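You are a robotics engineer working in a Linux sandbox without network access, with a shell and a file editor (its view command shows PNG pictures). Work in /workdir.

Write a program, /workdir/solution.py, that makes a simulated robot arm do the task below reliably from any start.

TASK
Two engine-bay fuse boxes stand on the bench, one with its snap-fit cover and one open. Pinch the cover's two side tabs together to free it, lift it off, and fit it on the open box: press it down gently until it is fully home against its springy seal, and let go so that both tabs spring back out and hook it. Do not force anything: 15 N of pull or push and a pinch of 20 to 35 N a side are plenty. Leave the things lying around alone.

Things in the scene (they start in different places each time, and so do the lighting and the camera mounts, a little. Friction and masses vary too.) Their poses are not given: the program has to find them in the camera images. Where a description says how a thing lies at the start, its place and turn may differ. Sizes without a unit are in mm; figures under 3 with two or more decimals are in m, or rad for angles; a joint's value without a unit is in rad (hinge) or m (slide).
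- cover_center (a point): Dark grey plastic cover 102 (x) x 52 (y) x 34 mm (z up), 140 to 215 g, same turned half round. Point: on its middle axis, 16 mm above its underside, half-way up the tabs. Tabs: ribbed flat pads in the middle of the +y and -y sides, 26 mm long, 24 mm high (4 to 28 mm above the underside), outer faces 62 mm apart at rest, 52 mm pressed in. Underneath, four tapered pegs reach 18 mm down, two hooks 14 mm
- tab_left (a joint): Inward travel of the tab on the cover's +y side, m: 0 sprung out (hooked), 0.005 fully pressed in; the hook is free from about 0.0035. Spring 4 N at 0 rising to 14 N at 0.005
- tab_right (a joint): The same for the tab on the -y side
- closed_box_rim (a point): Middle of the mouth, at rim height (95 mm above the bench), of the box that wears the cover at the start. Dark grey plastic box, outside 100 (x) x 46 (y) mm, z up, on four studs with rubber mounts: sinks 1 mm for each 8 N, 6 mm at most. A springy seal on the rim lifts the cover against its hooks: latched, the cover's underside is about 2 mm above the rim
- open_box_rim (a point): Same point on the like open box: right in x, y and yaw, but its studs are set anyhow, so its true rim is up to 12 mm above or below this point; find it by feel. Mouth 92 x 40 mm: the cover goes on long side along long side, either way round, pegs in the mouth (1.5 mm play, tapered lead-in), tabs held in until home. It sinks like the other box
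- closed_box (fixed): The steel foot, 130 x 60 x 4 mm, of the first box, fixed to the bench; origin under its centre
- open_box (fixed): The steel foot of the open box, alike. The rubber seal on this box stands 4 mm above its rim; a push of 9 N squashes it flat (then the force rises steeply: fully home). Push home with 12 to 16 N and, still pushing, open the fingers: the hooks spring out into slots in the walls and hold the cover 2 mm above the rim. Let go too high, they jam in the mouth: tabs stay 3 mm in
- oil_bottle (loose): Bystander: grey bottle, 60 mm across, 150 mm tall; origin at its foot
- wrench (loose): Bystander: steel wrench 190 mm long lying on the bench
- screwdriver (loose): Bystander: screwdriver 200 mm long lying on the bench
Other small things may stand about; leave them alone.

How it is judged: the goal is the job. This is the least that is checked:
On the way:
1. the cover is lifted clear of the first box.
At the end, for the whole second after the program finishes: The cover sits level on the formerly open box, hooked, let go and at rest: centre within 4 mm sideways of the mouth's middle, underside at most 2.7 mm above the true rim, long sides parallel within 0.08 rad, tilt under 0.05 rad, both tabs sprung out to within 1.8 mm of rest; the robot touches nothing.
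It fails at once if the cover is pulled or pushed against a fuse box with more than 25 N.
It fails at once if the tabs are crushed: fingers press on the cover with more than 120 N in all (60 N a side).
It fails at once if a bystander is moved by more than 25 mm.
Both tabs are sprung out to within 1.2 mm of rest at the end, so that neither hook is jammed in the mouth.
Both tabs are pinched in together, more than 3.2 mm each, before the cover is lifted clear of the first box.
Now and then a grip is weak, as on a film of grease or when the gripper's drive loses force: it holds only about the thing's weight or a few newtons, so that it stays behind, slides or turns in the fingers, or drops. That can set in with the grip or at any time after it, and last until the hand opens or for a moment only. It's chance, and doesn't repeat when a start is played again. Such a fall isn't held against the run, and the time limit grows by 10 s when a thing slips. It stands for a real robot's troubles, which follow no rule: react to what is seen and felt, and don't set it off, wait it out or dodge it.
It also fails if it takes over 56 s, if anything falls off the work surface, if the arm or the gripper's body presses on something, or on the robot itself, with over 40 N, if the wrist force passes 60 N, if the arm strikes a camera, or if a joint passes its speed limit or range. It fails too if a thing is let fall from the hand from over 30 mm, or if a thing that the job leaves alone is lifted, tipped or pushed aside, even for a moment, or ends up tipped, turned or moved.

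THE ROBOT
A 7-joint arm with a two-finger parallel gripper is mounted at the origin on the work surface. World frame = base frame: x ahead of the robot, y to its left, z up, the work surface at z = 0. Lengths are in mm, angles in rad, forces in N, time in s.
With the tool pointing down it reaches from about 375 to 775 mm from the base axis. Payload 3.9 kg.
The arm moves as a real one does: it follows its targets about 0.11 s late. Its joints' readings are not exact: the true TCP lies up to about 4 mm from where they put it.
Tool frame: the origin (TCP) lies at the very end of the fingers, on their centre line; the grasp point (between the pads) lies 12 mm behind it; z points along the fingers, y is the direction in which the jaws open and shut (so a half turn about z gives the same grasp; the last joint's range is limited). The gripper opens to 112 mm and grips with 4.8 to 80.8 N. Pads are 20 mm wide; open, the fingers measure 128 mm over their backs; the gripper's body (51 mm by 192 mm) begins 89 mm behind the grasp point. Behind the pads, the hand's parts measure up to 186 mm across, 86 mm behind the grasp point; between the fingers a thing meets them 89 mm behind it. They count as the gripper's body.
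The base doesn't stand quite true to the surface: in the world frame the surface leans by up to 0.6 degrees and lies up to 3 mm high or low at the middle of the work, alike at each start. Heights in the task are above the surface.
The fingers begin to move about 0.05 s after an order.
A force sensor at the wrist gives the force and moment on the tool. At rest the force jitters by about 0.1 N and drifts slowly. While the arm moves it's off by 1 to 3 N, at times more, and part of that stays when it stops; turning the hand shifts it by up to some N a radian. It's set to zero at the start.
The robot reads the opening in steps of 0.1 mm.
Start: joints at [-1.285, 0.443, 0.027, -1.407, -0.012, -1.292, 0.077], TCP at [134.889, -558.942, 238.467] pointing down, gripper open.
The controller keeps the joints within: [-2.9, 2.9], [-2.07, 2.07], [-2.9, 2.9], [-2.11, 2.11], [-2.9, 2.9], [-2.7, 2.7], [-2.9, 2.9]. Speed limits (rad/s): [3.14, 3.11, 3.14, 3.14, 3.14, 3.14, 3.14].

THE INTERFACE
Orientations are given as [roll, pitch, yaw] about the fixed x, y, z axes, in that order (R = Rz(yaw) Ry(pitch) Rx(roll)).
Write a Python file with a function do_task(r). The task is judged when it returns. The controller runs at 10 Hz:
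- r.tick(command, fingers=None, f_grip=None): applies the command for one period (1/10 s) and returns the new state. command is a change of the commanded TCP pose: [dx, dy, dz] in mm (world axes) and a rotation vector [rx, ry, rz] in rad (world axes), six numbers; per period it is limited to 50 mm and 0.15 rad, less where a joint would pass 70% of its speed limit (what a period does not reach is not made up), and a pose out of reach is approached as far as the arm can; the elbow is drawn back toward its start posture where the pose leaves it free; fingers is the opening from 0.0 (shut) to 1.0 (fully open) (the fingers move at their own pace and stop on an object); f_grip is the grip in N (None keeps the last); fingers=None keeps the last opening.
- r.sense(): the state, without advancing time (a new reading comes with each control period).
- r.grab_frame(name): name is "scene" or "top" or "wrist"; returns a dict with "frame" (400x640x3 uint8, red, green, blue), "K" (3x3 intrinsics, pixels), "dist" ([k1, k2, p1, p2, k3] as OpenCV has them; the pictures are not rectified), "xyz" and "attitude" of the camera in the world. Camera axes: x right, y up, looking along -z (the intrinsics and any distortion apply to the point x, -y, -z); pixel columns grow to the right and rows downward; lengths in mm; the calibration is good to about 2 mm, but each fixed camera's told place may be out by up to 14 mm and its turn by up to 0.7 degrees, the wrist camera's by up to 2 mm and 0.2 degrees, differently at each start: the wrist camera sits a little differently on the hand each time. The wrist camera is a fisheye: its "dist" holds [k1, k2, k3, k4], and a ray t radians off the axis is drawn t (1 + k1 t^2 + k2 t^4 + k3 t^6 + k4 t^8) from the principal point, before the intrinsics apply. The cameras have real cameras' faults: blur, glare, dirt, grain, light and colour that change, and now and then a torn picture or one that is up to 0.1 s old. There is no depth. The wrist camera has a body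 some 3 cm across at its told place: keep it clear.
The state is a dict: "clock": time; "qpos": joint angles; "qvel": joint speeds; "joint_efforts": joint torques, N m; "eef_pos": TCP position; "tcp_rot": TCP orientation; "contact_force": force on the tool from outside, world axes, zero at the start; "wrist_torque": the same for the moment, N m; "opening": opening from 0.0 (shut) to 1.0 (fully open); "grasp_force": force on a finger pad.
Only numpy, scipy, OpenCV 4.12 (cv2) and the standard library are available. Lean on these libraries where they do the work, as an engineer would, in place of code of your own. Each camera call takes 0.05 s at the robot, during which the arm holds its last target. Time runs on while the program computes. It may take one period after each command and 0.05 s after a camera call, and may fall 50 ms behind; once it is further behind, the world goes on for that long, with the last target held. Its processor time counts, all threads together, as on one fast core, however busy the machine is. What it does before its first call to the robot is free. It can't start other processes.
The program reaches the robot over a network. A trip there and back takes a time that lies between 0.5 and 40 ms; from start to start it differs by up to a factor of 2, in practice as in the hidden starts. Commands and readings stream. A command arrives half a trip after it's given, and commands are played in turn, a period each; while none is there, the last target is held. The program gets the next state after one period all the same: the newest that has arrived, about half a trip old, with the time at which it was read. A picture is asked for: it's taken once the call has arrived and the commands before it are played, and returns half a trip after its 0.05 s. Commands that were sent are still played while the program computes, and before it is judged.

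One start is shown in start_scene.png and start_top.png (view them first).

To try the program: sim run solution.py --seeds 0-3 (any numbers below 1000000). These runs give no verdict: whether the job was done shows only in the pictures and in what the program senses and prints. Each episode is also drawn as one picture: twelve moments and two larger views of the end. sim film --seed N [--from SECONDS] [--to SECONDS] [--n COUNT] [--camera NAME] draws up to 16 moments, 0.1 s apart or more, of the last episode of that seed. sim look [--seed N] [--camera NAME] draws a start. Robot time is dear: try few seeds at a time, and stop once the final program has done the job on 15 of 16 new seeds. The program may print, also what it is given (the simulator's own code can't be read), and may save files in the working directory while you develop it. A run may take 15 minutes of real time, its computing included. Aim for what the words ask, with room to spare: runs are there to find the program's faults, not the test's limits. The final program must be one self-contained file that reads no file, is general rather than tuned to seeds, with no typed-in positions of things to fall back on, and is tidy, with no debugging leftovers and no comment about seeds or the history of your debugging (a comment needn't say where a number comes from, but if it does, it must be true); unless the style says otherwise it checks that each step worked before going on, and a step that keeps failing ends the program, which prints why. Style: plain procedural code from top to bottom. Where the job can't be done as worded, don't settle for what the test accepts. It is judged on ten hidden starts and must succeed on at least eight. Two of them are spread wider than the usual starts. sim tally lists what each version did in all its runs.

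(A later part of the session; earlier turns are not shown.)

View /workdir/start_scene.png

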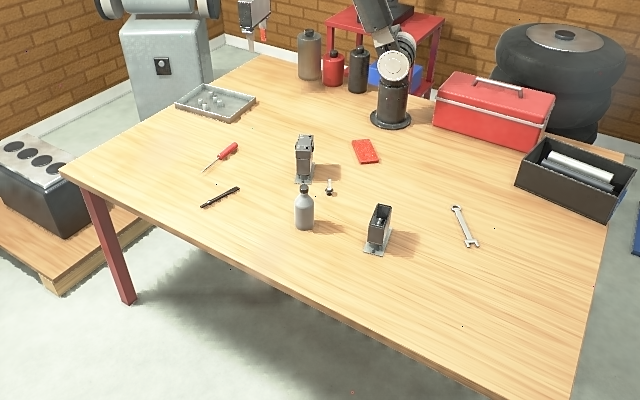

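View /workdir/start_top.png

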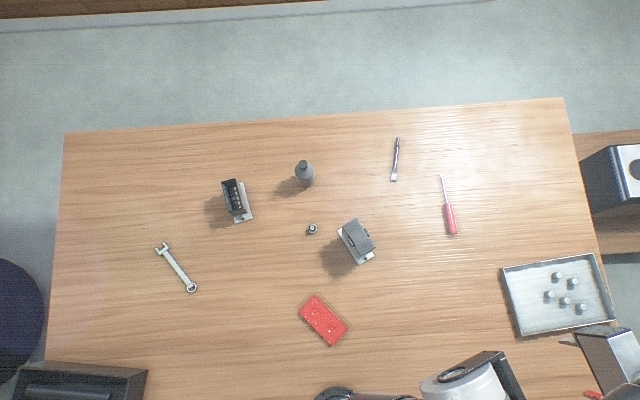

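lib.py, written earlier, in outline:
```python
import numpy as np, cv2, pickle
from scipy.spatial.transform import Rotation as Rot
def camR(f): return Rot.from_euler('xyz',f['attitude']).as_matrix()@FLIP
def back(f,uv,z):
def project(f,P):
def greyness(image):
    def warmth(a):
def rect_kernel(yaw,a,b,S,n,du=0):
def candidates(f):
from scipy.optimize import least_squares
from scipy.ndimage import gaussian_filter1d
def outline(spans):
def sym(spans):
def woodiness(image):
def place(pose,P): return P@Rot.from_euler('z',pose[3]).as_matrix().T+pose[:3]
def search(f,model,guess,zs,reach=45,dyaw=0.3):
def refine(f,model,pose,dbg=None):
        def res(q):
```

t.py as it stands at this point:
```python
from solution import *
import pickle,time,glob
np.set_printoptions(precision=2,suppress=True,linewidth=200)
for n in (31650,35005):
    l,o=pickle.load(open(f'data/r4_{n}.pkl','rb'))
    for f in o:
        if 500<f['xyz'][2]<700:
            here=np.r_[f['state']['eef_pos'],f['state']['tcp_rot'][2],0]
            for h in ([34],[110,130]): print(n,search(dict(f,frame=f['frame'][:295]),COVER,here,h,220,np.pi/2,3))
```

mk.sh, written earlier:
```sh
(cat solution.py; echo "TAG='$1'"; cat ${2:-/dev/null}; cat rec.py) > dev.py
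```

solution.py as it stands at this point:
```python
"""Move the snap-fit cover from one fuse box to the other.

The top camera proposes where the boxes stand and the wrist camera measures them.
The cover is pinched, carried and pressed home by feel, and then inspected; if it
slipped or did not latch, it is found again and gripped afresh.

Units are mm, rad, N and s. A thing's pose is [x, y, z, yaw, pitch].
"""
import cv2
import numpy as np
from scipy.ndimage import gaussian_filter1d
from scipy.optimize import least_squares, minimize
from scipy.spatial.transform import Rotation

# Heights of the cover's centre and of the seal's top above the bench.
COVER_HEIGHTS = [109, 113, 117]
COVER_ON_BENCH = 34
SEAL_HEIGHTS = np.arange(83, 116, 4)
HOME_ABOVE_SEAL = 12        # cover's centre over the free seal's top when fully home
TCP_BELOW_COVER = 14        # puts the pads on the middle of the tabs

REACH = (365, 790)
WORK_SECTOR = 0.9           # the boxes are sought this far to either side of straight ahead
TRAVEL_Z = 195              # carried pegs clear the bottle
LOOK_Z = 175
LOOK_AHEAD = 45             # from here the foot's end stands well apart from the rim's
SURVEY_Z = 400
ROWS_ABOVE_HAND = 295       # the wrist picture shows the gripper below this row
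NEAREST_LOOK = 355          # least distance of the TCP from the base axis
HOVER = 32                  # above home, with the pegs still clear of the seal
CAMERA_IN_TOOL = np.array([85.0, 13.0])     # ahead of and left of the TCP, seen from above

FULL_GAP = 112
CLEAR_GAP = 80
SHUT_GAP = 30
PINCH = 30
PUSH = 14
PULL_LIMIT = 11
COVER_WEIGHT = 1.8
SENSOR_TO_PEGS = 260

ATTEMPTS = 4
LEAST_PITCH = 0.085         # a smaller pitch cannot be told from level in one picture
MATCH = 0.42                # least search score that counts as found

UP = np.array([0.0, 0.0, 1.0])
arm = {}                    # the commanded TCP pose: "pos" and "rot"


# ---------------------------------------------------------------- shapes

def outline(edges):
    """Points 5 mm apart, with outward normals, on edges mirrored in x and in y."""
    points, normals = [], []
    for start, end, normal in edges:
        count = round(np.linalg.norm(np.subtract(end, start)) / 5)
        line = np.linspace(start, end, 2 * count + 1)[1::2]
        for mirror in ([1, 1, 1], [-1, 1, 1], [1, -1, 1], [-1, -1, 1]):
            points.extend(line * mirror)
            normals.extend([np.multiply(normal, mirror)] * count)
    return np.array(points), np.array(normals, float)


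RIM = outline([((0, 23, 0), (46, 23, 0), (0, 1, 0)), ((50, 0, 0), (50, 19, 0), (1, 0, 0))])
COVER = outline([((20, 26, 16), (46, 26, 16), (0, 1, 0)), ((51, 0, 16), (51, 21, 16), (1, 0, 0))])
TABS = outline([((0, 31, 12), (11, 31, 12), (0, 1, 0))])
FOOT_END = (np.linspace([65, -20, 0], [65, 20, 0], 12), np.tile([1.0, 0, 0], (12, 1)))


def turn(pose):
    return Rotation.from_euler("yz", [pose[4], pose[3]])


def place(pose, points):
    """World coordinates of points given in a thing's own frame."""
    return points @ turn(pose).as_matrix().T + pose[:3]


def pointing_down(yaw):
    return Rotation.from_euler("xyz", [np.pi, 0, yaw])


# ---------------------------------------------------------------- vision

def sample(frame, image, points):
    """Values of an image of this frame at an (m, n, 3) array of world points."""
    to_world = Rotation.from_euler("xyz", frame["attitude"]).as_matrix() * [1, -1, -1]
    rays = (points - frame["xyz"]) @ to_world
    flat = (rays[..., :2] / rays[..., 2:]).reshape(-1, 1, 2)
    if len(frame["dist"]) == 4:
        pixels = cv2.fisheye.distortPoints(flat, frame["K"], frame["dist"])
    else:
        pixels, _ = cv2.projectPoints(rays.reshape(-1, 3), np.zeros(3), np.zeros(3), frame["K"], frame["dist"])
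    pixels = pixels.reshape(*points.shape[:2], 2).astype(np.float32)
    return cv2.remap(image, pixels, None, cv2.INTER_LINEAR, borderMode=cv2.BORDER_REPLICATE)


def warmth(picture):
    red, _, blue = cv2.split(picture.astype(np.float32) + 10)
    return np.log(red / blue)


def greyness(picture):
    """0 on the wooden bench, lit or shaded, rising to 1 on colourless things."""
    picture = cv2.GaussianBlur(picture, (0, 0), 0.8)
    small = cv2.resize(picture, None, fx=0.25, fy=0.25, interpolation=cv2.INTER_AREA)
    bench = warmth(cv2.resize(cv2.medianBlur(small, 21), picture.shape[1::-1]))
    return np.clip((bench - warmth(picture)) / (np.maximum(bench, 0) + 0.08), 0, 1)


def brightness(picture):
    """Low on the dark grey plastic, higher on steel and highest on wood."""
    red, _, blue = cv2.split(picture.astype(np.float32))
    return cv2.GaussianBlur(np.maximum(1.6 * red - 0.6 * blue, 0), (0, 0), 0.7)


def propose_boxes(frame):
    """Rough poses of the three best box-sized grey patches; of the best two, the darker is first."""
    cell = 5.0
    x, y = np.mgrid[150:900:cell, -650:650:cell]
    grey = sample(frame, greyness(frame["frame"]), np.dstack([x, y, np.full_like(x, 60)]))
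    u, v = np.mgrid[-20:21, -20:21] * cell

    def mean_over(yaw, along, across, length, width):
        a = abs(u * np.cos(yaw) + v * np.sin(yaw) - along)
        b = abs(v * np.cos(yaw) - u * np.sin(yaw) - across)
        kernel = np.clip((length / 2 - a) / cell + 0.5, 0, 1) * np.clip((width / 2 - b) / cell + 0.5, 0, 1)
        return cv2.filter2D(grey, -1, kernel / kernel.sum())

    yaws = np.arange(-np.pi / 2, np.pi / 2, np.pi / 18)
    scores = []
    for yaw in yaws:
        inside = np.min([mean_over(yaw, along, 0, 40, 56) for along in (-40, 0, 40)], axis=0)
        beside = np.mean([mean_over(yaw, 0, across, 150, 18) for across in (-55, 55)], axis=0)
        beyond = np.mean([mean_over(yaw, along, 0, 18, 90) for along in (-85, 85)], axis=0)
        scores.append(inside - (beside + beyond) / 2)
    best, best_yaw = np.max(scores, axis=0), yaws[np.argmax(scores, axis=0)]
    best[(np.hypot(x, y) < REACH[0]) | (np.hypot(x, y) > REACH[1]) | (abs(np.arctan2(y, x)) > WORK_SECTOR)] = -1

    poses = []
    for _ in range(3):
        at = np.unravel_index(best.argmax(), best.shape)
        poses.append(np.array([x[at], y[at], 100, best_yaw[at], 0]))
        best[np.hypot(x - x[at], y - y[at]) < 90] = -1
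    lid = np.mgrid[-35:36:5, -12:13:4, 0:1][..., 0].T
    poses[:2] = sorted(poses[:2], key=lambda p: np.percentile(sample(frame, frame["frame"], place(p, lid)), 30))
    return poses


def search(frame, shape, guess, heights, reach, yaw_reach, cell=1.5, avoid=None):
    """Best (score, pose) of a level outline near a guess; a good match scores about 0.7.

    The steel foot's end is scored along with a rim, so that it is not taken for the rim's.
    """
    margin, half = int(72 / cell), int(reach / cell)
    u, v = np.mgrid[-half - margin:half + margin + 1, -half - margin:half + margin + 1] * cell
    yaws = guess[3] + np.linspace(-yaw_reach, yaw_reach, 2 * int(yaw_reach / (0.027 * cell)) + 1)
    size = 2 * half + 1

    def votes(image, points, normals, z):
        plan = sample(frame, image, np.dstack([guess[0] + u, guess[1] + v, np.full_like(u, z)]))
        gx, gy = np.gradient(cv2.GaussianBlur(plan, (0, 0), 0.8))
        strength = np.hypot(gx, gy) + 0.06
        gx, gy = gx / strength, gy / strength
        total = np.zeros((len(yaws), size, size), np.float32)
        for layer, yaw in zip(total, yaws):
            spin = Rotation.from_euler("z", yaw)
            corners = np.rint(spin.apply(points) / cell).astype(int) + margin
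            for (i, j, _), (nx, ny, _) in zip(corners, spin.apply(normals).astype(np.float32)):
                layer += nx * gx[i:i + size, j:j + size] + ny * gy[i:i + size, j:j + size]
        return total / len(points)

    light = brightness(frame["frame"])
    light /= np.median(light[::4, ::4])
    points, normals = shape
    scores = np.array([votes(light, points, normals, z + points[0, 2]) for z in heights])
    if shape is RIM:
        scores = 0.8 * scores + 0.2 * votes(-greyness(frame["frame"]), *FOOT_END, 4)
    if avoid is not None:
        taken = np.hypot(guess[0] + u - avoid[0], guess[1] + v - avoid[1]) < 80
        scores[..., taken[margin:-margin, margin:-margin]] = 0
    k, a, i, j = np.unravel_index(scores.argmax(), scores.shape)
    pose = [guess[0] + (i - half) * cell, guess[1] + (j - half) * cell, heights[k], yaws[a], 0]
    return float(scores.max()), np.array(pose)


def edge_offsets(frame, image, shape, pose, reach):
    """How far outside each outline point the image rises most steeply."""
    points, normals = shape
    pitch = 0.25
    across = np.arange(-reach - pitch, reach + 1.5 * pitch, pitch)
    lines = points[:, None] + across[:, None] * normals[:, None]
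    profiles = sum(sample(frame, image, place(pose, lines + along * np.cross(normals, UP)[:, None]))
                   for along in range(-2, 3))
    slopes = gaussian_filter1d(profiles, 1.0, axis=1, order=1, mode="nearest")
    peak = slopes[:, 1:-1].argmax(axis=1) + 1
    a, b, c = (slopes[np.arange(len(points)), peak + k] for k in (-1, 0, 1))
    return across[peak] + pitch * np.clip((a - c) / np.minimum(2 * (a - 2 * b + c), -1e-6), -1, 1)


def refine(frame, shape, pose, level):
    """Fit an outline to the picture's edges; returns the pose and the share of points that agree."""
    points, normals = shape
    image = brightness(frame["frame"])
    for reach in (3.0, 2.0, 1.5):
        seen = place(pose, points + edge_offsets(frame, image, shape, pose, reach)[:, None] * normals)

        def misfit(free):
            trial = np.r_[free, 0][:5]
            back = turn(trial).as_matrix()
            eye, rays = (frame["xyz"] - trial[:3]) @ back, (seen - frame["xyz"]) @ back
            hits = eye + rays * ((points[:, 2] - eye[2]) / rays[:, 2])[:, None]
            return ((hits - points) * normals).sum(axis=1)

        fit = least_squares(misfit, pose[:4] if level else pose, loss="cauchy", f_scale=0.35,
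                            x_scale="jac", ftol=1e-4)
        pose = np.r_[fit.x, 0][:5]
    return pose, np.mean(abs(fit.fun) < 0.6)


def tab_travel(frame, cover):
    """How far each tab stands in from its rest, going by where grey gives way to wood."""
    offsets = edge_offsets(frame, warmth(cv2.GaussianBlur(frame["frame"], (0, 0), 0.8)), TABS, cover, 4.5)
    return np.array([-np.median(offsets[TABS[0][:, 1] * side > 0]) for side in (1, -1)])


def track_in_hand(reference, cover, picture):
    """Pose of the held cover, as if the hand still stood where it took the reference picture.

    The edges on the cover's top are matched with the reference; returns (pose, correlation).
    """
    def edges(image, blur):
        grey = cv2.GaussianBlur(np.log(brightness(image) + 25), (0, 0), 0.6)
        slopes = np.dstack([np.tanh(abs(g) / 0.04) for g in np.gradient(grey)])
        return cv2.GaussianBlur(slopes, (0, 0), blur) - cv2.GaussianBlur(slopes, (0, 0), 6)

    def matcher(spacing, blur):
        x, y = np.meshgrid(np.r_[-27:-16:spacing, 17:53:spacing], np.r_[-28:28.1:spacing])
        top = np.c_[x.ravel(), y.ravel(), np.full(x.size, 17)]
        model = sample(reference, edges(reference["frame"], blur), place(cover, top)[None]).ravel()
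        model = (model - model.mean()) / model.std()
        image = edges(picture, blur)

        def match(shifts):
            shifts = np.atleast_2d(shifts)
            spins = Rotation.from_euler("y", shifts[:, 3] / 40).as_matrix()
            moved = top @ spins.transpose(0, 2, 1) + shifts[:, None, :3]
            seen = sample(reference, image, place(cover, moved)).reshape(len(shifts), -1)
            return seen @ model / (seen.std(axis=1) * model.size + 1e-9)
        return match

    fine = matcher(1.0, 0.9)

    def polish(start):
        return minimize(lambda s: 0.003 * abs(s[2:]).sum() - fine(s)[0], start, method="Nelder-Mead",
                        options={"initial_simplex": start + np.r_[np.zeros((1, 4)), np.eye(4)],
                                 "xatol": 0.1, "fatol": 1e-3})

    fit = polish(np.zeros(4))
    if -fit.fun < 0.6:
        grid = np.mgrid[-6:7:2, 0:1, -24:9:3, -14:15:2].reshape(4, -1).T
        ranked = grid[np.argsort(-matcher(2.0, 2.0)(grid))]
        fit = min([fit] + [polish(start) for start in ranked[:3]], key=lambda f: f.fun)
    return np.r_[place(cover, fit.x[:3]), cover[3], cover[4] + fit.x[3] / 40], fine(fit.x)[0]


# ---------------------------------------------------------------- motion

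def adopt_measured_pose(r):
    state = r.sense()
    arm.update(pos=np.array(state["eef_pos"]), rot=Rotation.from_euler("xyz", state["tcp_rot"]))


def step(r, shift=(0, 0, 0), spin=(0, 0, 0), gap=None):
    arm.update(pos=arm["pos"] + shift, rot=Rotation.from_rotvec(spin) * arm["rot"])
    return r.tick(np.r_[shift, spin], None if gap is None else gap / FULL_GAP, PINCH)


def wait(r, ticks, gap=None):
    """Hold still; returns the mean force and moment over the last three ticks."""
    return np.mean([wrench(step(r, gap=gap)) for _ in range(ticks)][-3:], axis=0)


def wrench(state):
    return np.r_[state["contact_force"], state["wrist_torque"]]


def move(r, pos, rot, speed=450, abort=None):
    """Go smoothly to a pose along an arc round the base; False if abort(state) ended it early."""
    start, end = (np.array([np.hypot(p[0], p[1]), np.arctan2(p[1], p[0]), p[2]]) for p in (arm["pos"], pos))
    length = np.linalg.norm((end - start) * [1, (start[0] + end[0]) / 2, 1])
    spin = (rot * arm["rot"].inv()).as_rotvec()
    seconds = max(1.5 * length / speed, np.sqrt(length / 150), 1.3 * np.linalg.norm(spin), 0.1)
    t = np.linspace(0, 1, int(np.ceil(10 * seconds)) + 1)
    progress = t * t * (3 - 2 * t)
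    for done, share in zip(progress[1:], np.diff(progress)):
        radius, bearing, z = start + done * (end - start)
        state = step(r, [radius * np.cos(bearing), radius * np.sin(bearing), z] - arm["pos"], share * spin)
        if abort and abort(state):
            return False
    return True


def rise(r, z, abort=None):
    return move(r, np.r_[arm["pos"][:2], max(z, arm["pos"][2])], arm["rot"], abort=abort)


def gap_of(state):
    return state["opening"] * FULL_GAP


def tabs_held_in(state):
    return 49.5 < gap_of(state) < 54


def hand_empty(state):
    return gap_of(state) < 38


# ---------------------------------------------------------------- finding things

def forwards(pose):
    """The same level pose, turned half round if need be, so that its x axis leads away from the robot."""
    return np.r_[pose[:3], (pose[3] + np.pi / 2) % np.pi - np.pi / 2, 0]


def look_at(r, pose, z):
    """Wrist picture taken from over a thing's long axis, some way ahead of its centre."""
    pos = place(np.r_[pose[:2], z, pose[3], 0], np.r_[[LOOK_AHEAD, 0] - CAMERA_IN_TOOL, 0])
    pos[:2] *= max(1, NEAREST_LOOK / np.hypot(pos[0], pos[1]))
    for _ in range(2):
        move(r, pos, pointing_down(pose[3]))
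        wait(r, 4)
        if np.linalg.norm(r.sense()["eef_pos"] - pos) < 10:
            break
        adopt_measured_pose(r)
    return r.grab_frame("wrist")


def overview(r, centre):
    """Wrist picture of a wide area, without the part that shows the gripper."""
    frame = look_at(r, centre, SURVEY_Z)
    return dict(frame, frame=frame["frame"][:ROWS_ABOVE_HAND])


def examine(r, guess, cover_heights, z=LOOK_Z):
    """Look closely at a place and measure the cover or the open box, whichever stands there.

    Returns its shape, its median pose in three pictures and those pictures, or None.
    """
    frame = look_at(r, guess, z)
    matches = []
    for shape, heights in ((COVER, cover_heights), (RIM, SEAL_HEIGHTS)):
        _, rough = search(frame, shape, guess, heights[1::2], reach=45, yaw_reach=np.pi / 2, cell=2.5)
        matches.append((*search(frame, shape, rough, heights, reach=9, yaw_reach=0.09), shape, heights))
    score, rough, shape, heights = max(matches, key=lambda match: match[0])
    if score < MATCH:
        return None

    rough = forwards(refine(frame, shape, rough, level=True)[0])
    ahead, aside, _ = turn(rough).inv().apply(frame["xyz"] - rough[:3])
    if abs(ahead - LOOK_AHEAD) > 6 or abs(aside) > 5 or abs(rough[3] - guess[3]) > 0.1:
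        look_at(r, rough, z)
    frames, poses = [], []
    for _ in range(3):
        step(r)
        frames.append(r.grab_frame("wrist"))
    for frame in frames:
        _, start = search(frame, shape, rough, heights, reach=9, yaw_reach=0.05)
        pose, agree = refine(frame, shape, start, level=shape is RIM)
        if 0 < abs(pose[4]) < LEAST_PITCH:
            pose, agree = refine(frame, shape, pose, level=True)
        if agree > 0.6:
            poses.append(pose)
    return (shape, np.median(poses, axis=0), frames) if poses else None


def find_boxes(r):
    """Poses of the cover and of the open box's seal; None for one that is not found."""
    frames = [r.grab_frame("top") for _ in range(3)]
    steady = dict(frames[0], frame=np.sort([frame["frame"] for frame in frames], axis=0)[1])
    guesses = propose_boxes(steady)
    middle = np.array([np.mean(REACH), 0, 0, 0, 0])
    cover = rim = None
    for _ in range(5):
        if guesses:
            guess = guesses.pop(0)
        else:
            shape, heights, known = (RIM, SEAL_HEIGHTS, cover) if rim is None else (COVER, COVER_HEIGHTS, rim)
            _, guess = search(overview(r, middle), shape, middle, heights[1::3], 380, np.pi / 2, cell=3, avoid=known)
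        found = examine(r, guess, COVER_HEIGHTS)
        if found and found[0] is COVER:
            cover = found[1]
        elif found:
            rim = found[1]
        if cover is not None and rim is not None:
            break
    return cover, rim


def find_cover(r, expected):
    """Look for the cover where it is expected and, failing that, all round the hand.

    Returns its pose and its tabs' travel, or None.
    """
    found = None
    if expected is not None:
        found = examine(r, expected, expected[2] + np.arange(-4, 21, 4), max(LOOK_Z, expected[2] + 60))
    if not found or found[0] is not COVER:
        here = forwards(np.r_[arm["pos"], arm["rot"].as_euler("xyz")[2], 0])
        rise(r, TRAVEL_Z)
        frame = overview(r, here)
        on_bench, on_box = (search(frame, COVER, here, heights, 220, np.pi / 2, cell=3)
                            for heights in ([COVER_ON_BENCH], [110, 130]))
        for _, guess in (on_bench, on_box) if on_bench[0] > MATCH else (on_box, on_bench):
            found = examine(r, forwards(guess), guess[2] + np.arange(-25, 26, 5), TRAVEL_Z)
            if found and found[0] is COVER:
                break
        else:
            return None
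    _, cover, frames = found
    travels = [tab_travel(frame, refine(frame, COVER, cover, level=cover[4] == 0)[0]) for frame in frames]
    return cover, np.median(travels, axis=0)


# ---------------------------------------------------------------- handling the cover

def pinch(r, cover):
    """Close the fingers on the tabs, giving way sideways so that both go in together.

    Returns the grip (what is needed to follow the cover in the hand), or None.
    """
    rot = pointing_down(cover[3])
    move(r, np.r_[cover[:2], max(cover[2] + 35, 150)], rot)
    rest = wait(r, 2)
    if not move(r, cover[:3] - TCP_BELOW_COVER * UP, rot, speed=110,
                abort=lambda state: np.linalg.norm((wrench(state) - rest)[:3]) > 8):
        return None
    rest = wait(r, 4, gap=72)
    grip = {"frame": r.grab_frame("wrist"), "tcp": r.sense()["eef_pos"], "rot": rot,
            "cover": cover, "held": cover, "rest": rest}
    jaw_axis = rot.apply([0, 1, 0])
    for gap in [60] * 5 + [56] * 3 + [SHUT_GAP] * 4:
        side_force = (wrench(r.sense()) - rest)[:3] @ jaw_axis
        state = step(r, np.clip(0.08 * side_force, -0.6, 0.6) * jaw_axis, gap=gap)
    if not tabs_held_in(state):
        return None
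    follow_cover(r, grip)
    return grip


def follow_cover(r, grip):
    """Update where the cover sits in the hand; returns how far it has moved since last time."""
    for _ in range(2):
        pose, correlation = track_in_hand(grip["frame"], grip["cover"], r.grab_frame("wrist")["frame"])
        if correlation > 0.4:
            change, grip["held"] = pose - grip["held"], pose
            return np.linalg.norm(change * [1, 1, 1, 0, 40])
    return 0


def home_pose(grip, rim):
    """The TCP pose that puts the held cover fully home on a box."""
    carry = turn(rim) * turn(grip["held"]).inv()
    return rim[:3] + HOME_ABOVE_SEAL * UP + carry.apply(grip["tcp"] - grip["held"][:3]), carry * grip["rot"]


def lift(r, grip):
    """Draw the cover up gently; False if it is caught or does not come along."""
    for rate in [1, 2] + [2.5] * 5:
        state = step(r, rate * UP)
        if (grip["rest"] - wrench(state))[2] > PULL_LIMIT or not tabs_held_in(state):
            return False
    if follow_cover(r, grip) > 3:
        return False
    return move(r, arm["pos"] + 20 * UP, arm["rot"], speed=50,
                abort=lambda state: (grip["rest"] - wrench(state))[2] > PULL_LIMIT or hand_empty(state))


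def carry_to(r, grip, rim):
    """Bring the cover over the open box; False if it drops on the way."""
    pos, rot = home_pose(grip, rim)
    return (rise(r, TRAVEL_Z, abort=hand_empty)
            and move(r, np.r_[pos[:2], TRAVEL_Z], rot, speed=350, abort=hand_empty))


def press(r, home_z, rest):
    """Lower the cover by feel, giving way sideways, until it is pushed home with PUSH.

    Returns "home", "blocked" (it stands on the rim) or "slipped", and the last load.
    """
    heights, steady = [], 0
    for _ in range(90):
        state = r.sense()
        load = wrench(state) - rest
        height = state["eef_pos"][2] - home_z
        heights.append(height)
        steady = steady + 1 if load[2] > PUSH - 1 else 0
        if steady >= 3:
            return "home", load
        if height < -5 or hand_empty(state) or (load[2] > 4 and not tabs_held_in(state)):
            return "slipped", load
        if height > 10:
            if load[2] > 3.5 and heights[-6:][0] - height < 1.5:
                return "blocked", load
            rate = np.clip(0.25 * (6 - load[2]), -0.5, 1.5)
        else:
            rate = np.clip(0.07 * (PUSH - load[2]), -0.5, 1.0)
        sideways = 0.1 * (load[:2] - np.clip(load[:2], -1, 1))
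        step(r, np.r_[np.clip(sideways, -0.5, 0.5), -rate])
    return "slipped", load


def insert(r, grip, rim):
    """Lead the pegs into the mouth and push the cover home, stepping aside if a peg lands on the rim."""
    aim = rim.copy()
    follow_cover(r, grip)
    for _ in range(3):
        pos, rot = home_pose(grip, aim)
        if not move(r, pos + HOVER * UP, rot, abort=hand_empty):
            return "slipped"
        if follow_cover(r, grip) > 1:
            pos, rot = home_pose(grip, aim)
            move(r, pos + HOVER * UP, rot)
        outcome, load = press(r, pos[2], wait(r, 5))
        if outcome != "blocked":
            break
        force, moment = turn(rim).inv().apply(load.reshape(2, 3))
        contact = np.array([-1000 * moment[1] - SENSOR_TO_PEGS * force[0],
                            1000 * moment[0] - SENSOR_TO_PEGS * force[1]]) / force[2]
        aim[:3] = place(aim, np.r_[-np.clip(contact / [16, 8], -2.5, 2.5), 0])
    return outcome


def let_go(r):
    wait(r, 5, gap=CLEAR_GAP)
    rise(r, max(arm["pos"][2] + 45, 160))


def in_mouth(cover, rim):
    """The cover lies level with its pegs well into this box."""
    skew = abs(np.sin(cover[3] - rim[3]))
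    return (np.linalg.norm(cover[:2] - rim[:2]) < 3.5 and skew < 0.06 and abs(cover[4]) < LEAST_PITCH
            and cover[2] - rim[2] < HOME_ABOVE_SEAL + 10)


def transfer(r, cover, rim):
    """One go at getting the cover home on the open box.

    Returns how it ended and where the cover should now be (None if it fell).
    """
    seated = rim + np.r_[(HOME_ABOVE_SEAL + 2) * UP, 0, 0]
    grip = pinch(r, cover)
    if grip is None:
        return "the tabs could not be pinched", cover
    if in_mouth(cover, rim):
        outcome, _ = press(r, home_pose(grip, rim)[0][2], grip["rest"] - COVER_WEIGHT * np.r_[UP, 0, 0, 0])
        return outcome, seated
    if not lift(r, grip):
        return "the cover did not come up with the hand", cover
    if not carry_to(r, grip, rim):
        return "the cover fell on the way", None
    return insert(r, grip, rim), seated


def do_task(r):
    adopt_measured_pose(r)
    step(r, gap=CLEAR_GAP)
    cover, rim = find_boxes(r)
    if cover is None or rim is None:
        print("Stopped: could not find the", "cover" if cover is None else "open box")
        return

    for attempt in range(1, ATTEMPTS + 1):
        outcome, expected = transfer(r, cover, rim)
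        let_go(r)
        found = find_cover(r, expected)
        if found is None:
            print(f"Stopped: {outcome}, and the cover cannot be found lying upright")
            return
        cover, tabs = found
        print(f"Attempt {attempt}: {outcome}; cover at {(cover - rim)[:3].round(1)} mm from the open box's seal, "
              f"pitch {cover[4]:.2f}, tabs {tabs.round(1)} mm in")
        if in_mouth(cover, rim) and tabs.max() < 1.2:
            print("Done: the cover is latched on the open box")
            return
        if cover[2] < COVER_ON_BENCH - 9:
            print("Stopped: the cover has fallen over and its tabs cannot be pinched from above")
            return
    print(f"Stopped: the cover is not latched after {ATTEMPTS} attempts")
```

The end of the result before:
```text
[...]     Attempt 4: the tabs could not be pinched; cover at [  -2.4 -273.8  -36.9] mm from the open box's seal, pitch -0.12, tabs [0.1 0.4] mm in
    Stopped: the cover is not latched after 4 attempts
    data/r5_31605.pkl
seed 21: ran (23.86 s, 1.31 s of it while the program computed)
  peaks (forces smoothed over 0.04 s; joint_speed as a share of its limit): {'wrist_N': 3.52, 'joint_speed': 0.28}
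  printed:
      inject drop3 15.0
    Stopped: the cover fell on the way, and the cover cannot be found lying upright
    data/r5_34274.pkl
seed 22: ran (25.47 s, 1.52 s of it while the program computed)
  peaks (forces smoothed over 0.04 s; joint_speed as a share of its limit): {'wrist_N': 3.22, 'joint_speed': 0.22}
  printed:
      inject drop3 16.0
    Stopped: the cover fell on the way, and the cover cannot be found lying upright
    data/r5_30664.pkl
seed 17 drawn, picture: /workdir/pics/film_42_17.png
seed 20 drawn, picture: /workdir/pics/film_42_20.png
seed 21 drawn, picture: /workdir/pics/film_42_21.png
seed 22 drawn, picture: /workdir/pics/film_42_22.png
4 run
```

```bash
cd /workdir; python3 - <<'E'
from lib import *
rows=[]
for n in (31650,31605,34274,30664):
    l,o=pickle.load(open(f'data/r5_{n}.pkl','rb'))
    i=[k for k,f in enumerate(o) if 500<f['xyz'][2]<700][0]
    print(n,[round(f['state']['clock'],1) for f in o[i:]])
    rows.append(np.hstack([f['frame'][:330,:,::-1] for f in (o[i],o[i+1],o[-1])]))
cv2.imwrite('m.png',np.vstack(rows))
E
```

View /workdir/m.png

```text
31650 [17.9, 19.6, 20.0, 20.1, 20.3, 21.2, 21.5, 21.7, 21.8]
31605 [19.2, 20.9, 21.3, 21.4, 21.6, 24.6, 28.2, 28.5, 28.7, 28.9, 31.7, 35.4, 35.6, 35.8, 36.0, 38.7, 42.4, 42.7, 42.8, 43.0]
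34274 [18.4, 20.2, 20.6, 20.7, 20.9, 21.8, 22.1, 22.3, 22.4]
30664 [19.5, 21.2, 21.6, 21.7, 21.9, 22.8, 23.6, 23.8, 23.9, 24.1]
```

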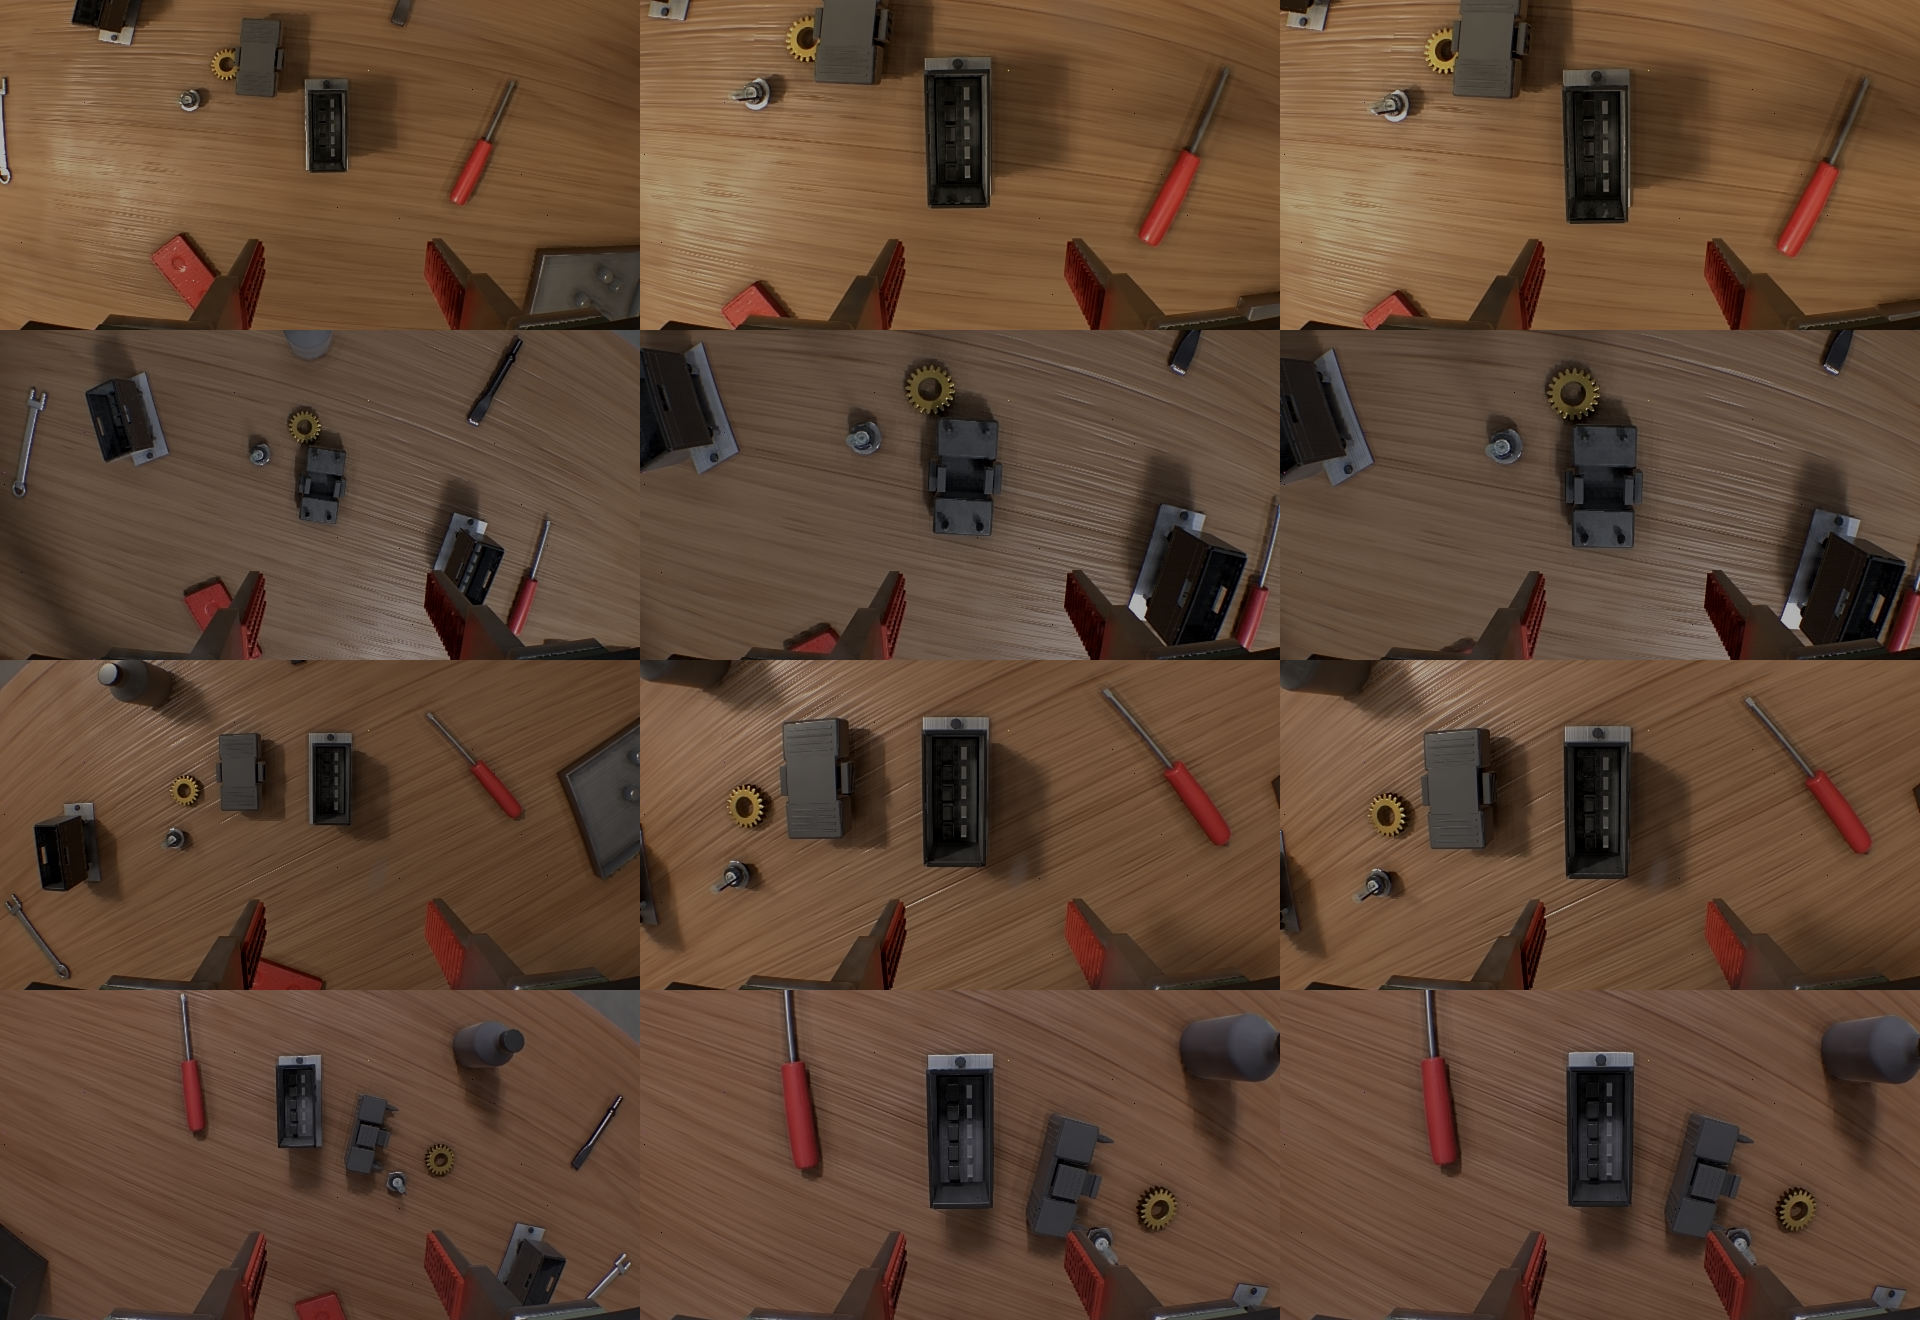

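```bash
cd /workdir; python3 - <<'E'
s=open('solution.py').read()
s=s.replace("cell=1.5, avoid=None):","cell=1.5, avoid=()):")
s=s.replace('''    if avoid is not None:
        taken = np.hypot(guess[0] + u - avoid[0], guess[1] + v - avoid[1]) < 80
''','''    for known in avoid:
        taken = np.hypot(guess[0] + u - known[0], guess[1] + v - known[1]) < 50
''')
s=s.replace('''            shape, heights, known = (RIM, SEAL_HEIGHTS, cover) if rim is None else (COVER, COVER_HEIGHTS, rim)
''','''            shape, heights = (RIM, SEAL_HEIGHTS) if rim is None else (COVER, COVER_HEIGHTS)
            known = [pose for pose in (cover, rim) if pose is not None]
''')
a=s.index('        frame = overview(r, here)');b=s.index('            if found and found[0] is COVER:\n                break')
s=s[:a]+'''        score, on_bench = search(overview(r, here), COVER, here, [COVER_ON_BENCH], 220, np.pi / 2, cell=3, avoid=boxes)
        on_box = min(boxes, key=lambda box: np.linalg.norm(box[:2] - here[:2])) + np.r_[10 * UP, 0, 0]
        for guess in (on_bench, on_box) if score > MATCH else (on_box, on_bench):
            found = examine(r, forwards(guess), guess[2] + np.arange(-25, 26, 5), TRAVEL_Z)
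'''+s[b:]
s=s.replace("def find_cover(r, expected):","def find_cover(r, expected, boxes):").replace("failing that, all round the hand.","failing that, on the bench and on the nearer box.")
s=s.replace("find_cover(r, expected)","find_cover(r, expected, boxes)")
s=s.replace("    for attempt in range(1","    boxes = [cover, rim]\n    for attempt in range(1")
open('solution.py','w').write(s)
E
cat > t.py <<'E'
from solution import *
import pickle,time,glob,lib
np.set_printoptions(precision=2,suppress=True,linewidth=200)
def g(f):
    s=f['state'];y=s['tcp_rot'][2];return np.r_[place(np.r_[s['eef_pos'],y,0],np.array([40,13,0]))[:2],100,y,0]
for n in (31650,31605,34274,30664):
    l,o=pickle.load(open(f'data/r5_{n}.pkl','rb'))
    i=[k for k,f in enumerate(o) if 500<f['xyz'][2]<700][0]; f=o[i]
    boxes=[g(o[5]),g(o[9])]
    here=np.r_[f['state']['eef_pos'],f['state']['tcp_rot'][2],0]
    print(n,boxes,search(dict(f,frame=f['frame'][:295]),COVER,here,[34],220,np.pi/2,3,boxes))
l,o=pickle.load(open(f'data/r5_31605.pkl','rb')); ims=[]
print(search(o[5],RIM,g(o[5]),SEAL_HEIGHTS,20,.1))
i=[k for k,f in enumerate(o) if 500<f['xyz'][2]<700][0]
for f in (o[i+2],o[-1]):
    sc,p=search(f,COVER,g(f),np.arange(9,60,5),20,.1);p,q=refine(f,COVER,p,True);print(sc,p,q)
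    ims.append(lib.draw(f,lib.project(f,place(p,COVER[0])),np.zeros(36),5,(80,240,260,390)))
cv2.imwrite('m.png',np.hstack(ims))
E
python3 t.py
```

View /workdir/m.png

```text
31650 [array([ 534.39, -157.07,  100.  ,    0.13,    0.  ]), array([695.29, 163.81, 100.  ,  -0.16,   0.  ])] (0.5065879821777344, array([616.15, -58.22,  34.  ,   0.03,   0.  ]))
31605 [array([549.2 , 230.38, 100.  ,   0.58,   0.  ]), array([ 491.67, -286.9 ,  100.  ,    0.02,    0.  ])] (0.5032997727394104, array([540.48, -50.23,  34.  ,   0.22,   0.  ]))
34274 [array([ 521.08, -202.23,  100.  ,   -0.47,    0.  ]), array([621.74, 196.71, 100.  ,  -0.5 ,   0.  ])] (0.486531138420105, array([ 583.86, -102.29,   34.  ,   -0.55,    0.  ]))
30664 [array([599.21, 206.34, 100.  ,   0.4 ,   0.  ]), array([ 505.4 , -222.56,  100.  ,    0.18,    0.  ])] (0.5380701422691345, array([594.3 , 102.54,  34.  ,   0.22,   0.  ]))
(0.7373244762420654, array([549.2 , 230.38, 103.  ,   0.58,   0.  ]))
0.539950966835022 [545.79 -50.66  58.72   0.17   0.  ] 0.6388888888888888
0.5392253398895264 [540.18 -46.48  41.56   0.19   0.  ] 0.8055555555555556
```

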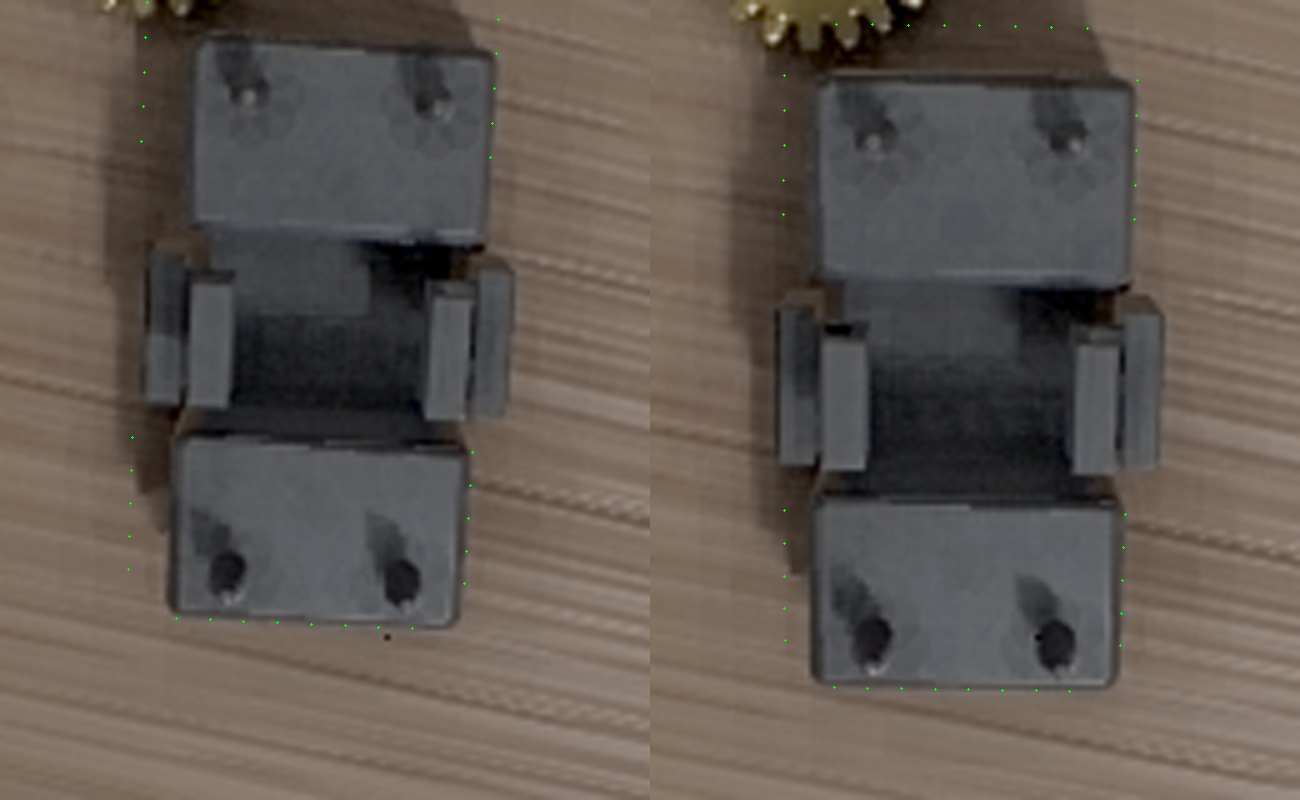

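```bash
cd /workdir; cat > t.py <<'E'
from solution import *
import solution as S
import pickle,time,glob,lib
np.set_printoptions(precision=2,suppress=True,linewidth=250)
def g(f):
    s=f['state'];y=s['tcp_rot'][2];return np.r_[place(np.r_[s['eef_pos'],y,0],np.array([40,13,0]))[:2],100,y,0]
F=[]
for fn in sorted(glob.glob('data/r[2-5]*.pkl')):
    l,o=pickle.load(open(fn,'rb'));last=None
    for i,f in enumerate(o):
        s=f['state']
        if f['name']!='wrist' or not 170<s['eef_pos'][2]<200 or s['opening']<.65: continue
        if last is not None and np.linalg.norm(last-f['xyz'])<5: continue
        last=f['xyz'];F.append((fn[5:-4],i,f))
res={}
for k in (.6,1.5,2.5):
    def b(p,k=k):
        r,_,bl=cv2.split(p.astype(np.float32));return cv2.GaussianBlur(np.maximum(r+k*(r-bl),0),(0,0),.7)
    S.brightness=b;out=[]
    for n,i,f in F:
        m=[]
        for sh,h in ((COVER,np.arange(9,135,5) if f['state']['eef_pos'][2]>190 else np.arange(97,133,4)),(RIM,SEAL_HEIGHTS)):
            _,ro=search(f,sh,g(f),h[1::2],45,.7,2.5);m.append(search(f,sh,ro,h,9,.09))
        c=int(m[1][0]>m[0][0]);p,q=refine(f,(COVER,RIM)[c],m[c][1],True)
        out.append([c,m[c][0],m[1-c][0],q,*p[:4]])
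    res[k]=np.array(out)
pickle.dump((res,[x[:2] for x in F]),open('cmp.pkl','wb'))
ok=res[.6][:,1]>.42
for k,a in res.items():
    for c in (0,1):
        s=a[ok&(a[:,0]==c)];print(k,c,len(s),'score',np.percentile(s[:,1],[0,10,50]),'margin',np.percentile(s[:,1]-s[:,2],[0,10,50]),'agree',np.percentile(s[:,3],[0,10,50]))
for j,(n,i,f) in enumerate(F):
    P=np.array([res[k][j] for k in res])
    if ok[j] and (np.ptp(P[:,4:6],axis=0).max()>.9 or P[:,3].min()<.8): print(n,i);print(P)
E
OMP_NUM_THREADS=1 python3 t.py
```

```text
0.6 0 50 score [0.53 0.61 0.65] margin [0.13 0.2  0.25] agree [0.64 0.97 1.  ]
0.6 1 46 score [0.42 0.66 0.71] margin [0.01 0.06 0.2 ] agree [0.67 0.95 1.  ]
1.5 0 50 score [0.55 0.64 0.67] margin [0.14 0.24 0.28] agree [0.56 0.78 1.  ]
1.5 1 46 score [0.44 0.67 0.72] margin [0.02 0.06 0.17] agree [0.73 0.95 1.  ]
2.5 0 50 score [0.6  0.65 0.69] margin [0.17 0.25 0.31] agree [0.42 0.67 0.97]
2.5 1 46 score [0.43 0.68 0.72] margin [0.01 0.06 0.17] agree [0.71 0.96 1.  ]
r2_29570 9
[[   0.      0.69    0.41    1.    445.69 -257.12  114.39   -0.33]
 [   0.      0.7     0.4     0.69  451.18 -257.42  127.44   -0.33]
 [   0.      0.74    0.37    0.69  451.29 -257.42  127.7    -0.33]]
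r2_29570 18
[[  0.     0.65   0.44   0.89 592.74 157.73 107.59   0.38]
 [  0.     0.71   0.44   0.72 597.35 161.23 121.84   0.39]
 [  0.     0.74   0.43   0.72 597.44 161.3  122.09   0.39]]
r2_31768 7
[[  0.     0.55   0.35   1.   541.56 247.36 111.09  -0.49]
 [  0.     0.62   0.36   0.75 552.64 247.3  134.16  -0.49]
 [  0.     0.66   0.37   0.67 550.24 247.21 129.19  -0.49]]
r2_32113 7
[[   0.      0.7     0.41    1.    551.65 -144.83  115.09   -0.39]
 [   0.      0.71    0.39    1.    551.66 -144.85  115.14   -0.39]
 [   0.      0.73    0.38    0.69  555.75 -145.41  125.39   -0.39]]
r2_32113 16
[[  0.     0.69   0.5    1.   411.45 297.06  98.63  -0.47]
 [  0.     0.7    0.49   1.   411.47 297.04  98.69  -0.47]
 [  0.     0.72   0.49   0.67 417.48 291.61 119.24  -0.47]]
r3_31656 9
[[  0.     0.63   0.41   1.   419.97 198.54 111.16   0.34]
 [  0.     0.65   0.4    1.   419.99 198.53 111.22   0.34]
 [  0.     0.68   0.4    0.72 425.15 198.86 123.61   0.34]]
r3_31656 18
[[   0.      0.63    0.43    1.    547.15 -203.45  107.99   -0.16]
 [   0.      0.65    0.41    1.    547.16 -203.46  108.06   -0.16]
 [   0.      0.67    0.41    0.72  553.11 -202.8   122.74   -0.16]]
r3_31768 7
[[  0.     0.55   0.35   1.   541.56 247.36 111.08  -0.49]
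 [  0.     0.62   0.36   0.78 552.62 247.29 134.12  -0.49]
 [  0.     0.66   0.36   0.67 550.25 247.21 129.22  -0.49]]
r3_31768 8
[[  0.     0.61   0.4    1.   541.47 247.79 110.7   -0.5 ]
 [  0.     0.65   0.4    1.   541.47 247.8  110.8   -0.5 ]
 [  0.     0.67   0.39   0.69 547.33 243.35 129.13  -0.52]]
r3_31768 17
[[   0.      0.62    0.37    1.    520.29 -153.15  114.94   -0.54]
 [   0.      0.65    0.36    1.    520.31 -153.16  115.     -0.54]
 [   0.      0.67    0.35    0.42  526.15 -156.36  130.62   -0.5 ]]
r3_32327 18
[[  0.     0.56   0.38   1.   567.92 -44.11 121.73   0.27]
 [  0.     0.61   0.36   1.   567.93 -43.97 121.97   0.27]
 [  0.     0.64   0.35   0.47 572.99 -42.57 134.07   0.31]]
r4_29808 9
[[   0.      0.66    0.41    1.    601.96 -192.13  115.41   -0.19]
 [   0.      0.69    0.4     1.    601.98 -192.14  115.47   -0.19]
 [   0.      0.72    0.39    0.61  607.25 -191.71  128.08   -0.19]]
r4_29808 18
[[  0.     0.62   0.38   1.   454.74 291.21 113.16   0.42]
 [  0.     0.67   0.41   0.72 459.08 291.77 123.83   0.41]
 [  0.     0.71   0.42   0.72 459.16 291.78 124.07   0.41]]
r4_34252 19
[[  0.     0.69   0.39   1.   525.68 276.44 120.95   0.04]
 [  0.     0.7    0.37   1.   525.71 276.43 121.06   0.04]
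 [  0.     0.72   0.35   0.69 530.67 275.18 133.29   0.04]]
r4_35005 26
[[  0.     0.63   0.37   1.   476.51 238.64 107.94   0.09]
 [  0.     0.64   0.39   1.   476.53 238.64 107.99   0.09]
 [  0.     0.65   0.4    0.72 481.36 237.75 120.07   0.08]]
r5_30664 8
[[   0.      0.64    0.41    1.    505.4  -222.07  113.43    0.18]
 [   0.      0.66    0.4     1.    505.42 -222.07  113.5     0.18]
 [   0.      0.69    0.39    0.69  509.99 -220.49  125.6     0.18]]
r5_30664 9
[[   0.      0.66    0.43    1.    505.49 -222.18  113.76    0.18]
 [   0.      0.67    0.41    1.    505.52 -222.17  113.81    0.18]
 [   0.      0.71    0.39    0.72  510.84 -222.67  126.67    0.18]]
r5_31605 17
[[  0.     0.53   0.39   0.64 545.84 -50.84  58.98   0.17]
 [  0.     0.55   0.42   0.56 545.84 -50.77  58.96   0.17]
 [  0.     0.6    0.43   0.97 534.33 -56.7   16.95   0.17]]
r5_31605 32
[[  1.     0.42   0.39   0.67 550.81 -44.12  93.6    0.19]
 [  1.     0.44   0.4    0.73 552.37 -43.22  98.93   0.19]
 [  1.     0.43   0.4    0.71 552.36 -43.22  98.9    0.19]]
r5_31650 17
[[   1.      0.65    0.64    0.94  534.18 -156.14   93.51    0.13]
 [   1.      0.66    0.64    0.87  534.33 -156.24   94.13    0.13]
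 [   1.      0.66    0.64    0.77  534.45 -156.34   94.74    0.13]]
```

```bash
cd /workdir; python3 - <<'E'
s=open('solution.py').read()
s=s.replace("    if shape is RIM:\n        scores = 0.8","    if min(heights) > 2 * COVER_ON_BENCH:\n        scores = 0.8")
s=s.replace("The steel foot's end is scored along with a rim, so that it is not taken for the rim's.","At box height the end of the steel foot is scored too, so that it is not taken for the outline's.")
open('solution.py','w').write(s)
E
sed -i "s/np.arange(9,135,5) if f\['state'\]\['eef_pos'\]\[2\]>190/np.arange(9,60,5) if f['state']['eef_pos'][2]>190/; s/(.6,1.5,2.5)/(.6,1.0,1.5,2.5)/" t.py; OMP_NUM_THREADS=1 python3 t.py
```

```text
0.6 0 49 score [0.53 0.61 0.67] margin [0.14 0.22 0.28] agree [0.64 0.97 1.  ]
0.6 1 46 score [0.42 0.66 0.71] margin [0.01 0.09 0.21] agree [0.67 0.95 1.  ]
1.0 0 49 score [0.54 0.62 0.68] margin [0.14 0.23 0.29] agree [0.61 0.97 1.  ]
1.0 1 46 score [0.43 0.67 0.71] margin [0.01 0.09 0.21] agree [0.71 0.95 1.  ]
1.5 0 49 score [0.55 0.64 0.69] margin [0.14 0.24 0.3 ] agree [0.56 0.97 1.  ]
1.5 1 46 score [0.44 0.67 0.72] margin [0.01 0.1  0.21] agree [0.73 0.95 1.  ]
2.5 0 49 score [0.6  0.64 0.7 ] margin [0.17 0.25 0.32] agree [0.78 0.97 1.  ]
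2.5 1 46 score [0.43 0.68 0.72] margin [0.01 0.09 0.21] agree [0.71 0.96 1.  ]
r2_29570 18
[[  0.     0.68   0.44   0.89 592.74 157.72 107.59   0.38]
 [  0.     0.69   0.43   0.89 592.75 157.72 107.59   0.38]
 [  0.     0.69   0.44   1.   592.99 157.82 108.16   0.38]
 [  0.     0.7    0.43   0.78 592.32 157.54 106.51   0.38]]
r5_31605 17
[[  0.     0.53   0.39   0.64 545.84 -50.84  58.98   0.17]
 [  0.     0.54   0.4    0.61 545.84 -50.84  58.91   0.17]
 [  0.     0.55   0.42   0.56 545.84 -50.77  58.96   0.17]
 [  0.     0.6    0.43   0.97 534.33 -56.7   16.95   0.17]]
r5_31605 32
[[  1.     0.42   0.35   0.67 550.81 -44.12  93.6    0.19]
 [  1.     0.43   0.34   0.71 551.82 -43.56  97.04   0.19]
 [  1.     0.44   0.34   0.73 552.37 -43.22  98.93   0.19]
 [  1.     0.43   0.36   0.71 552.36 -43.22  98.9    0.19]]
r5_31650 17
[[   1.      0.65    0.64    0.94  534.18 -156.14   93.51    0.13]
 [   1.      0.66    0.64    0.9   534.26 -156.18   93.78    0.13]
 [   1.      0.66    0.65    0.87  534.33 -156.24   94.13    0.13]
 [   1.      0.66    0.65    0.77  534.45 -156.34   94.74    0.13]]
```

```bash
cd /workdir; python3 - <<'E'
s=open('solution.py').read()
s=s.replace('''def brightness(picture):
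    """Low on the dark grey plastic, higher on steel and highest on wood."""''','''def brightness(picture, colour_weight):
    """Low on the dark grey plastic and higher on steel; the colour weight raises wood, even in shade."""''')
s=s.replace("1.6 * red - 0.6 * blue","red + colour_weight * (red - blue)")
s=s.replace('light = brightness(frame["frame"])','light = brightness(frame["frame"], 2.5)').replace('image = brightness(frame["frame"])','image = brightness(frame["frame"], 1.2)').replace("brightness(image)","brightness(image, 0.6)")
s=s.replace("MATCH = 0.42","MATCH = 0.46").replace("agree > 0.6","agree > 0.7")
a=s.index('        score, on_bench =');b=s.index('            if found and found[0] is COVER:\n                break')
s=s[:a]+'''        frame = overview(r, here)
        score, on_bench = search(frame, COVER, here, [COVER_ON_BENCH], 220, np.pi / 2, cell=3, avoid=boxes)
        box = min(boxes, key=lambda box: np.linalg.norm(box[:2] - here[:2]))
        places = [(forwards(on_bench), np.arange(10, 60, 5)), (box, box[2] + np.arange(10, 39, 4))]
        for guess, heights in places if score > MATCH else places[::-1]:
            found = examine(r, guess, heights, TRAVEL_Z)
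'''+s[b:]
s=s.replace("    boxes = [cover, rim]\n","    boxes = [cover - np.r_[LATCHED_ABOVE_SEAL * UP, 0, 0], rim]\n")
s=s.replace("(HOME_ABOVE_SEAL + 2) * UP","LATCHED_ABOVE_SEAL * UP")
s=s.replace("TCP_BELOW_COVER =","LATCHED_ABOVE_SEAL = 14\nTCP_BELOW_COVER =",1)
open('solution.py','w').write(s)
E
echo drop drop3 > modes.txt; sh mk.sh 6 inj.py; sim run dev.py --seeds 17;  sim run dev.py --seeds 21
```

```text
seed 17: ran (37.49 s, 1.4 s of it while the program computed)
  peaks (forces smoothed over 0.04 s; joint_speed as a share of its limit): {'wrist_N': 12.57, 'joint_speed': 0.27}
  printed:
      inject drop 14.4
    Attempt 1: the cover fell on the way; cover at [ 82.1  99.2 -58.9] mm from the open box's seal, pitch 0.00, tabs [-0.5  0.1] mm in
    Attempt 2: home; cover at [ 0.1 -0.2 14. ] mm from the open box's seal, pitch 0.00, tabs [-0.3  0.2] mm in
    Done: the cover is latched on the open box
    data/r6_31650.pkl
seed 17 drawn, picture: /workdir/pics/film_43_17.png
1 run
seed 21: ran (38.1 s, 1.39 s of it while the program computed)
  peaks (forces smoothed over 0.04 s; joint_speed as a share of its limit): {'wrist_N': 12.35, 'joint_speed': 0.28}
  printed:
      inject drop3 15.0
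    Attempt 1: the cover fell on the way; cover at [ 55.9 104.2 -57.6] mm from the open box's seal, pitch 0.00, tabs [ 0.4 -0.5] mm in
    Attempt 2: home; cover at [ 0.5 -0.2 14.6] mm from the open box's seal, pitch 0.00, tabs [0.5 0.1] mm in
    Done: the cover is latched on the open box
    data/r6_34274.pkl
seed 21 drawn, picture: /workdir/pics/film_44_21.png
1 run
```

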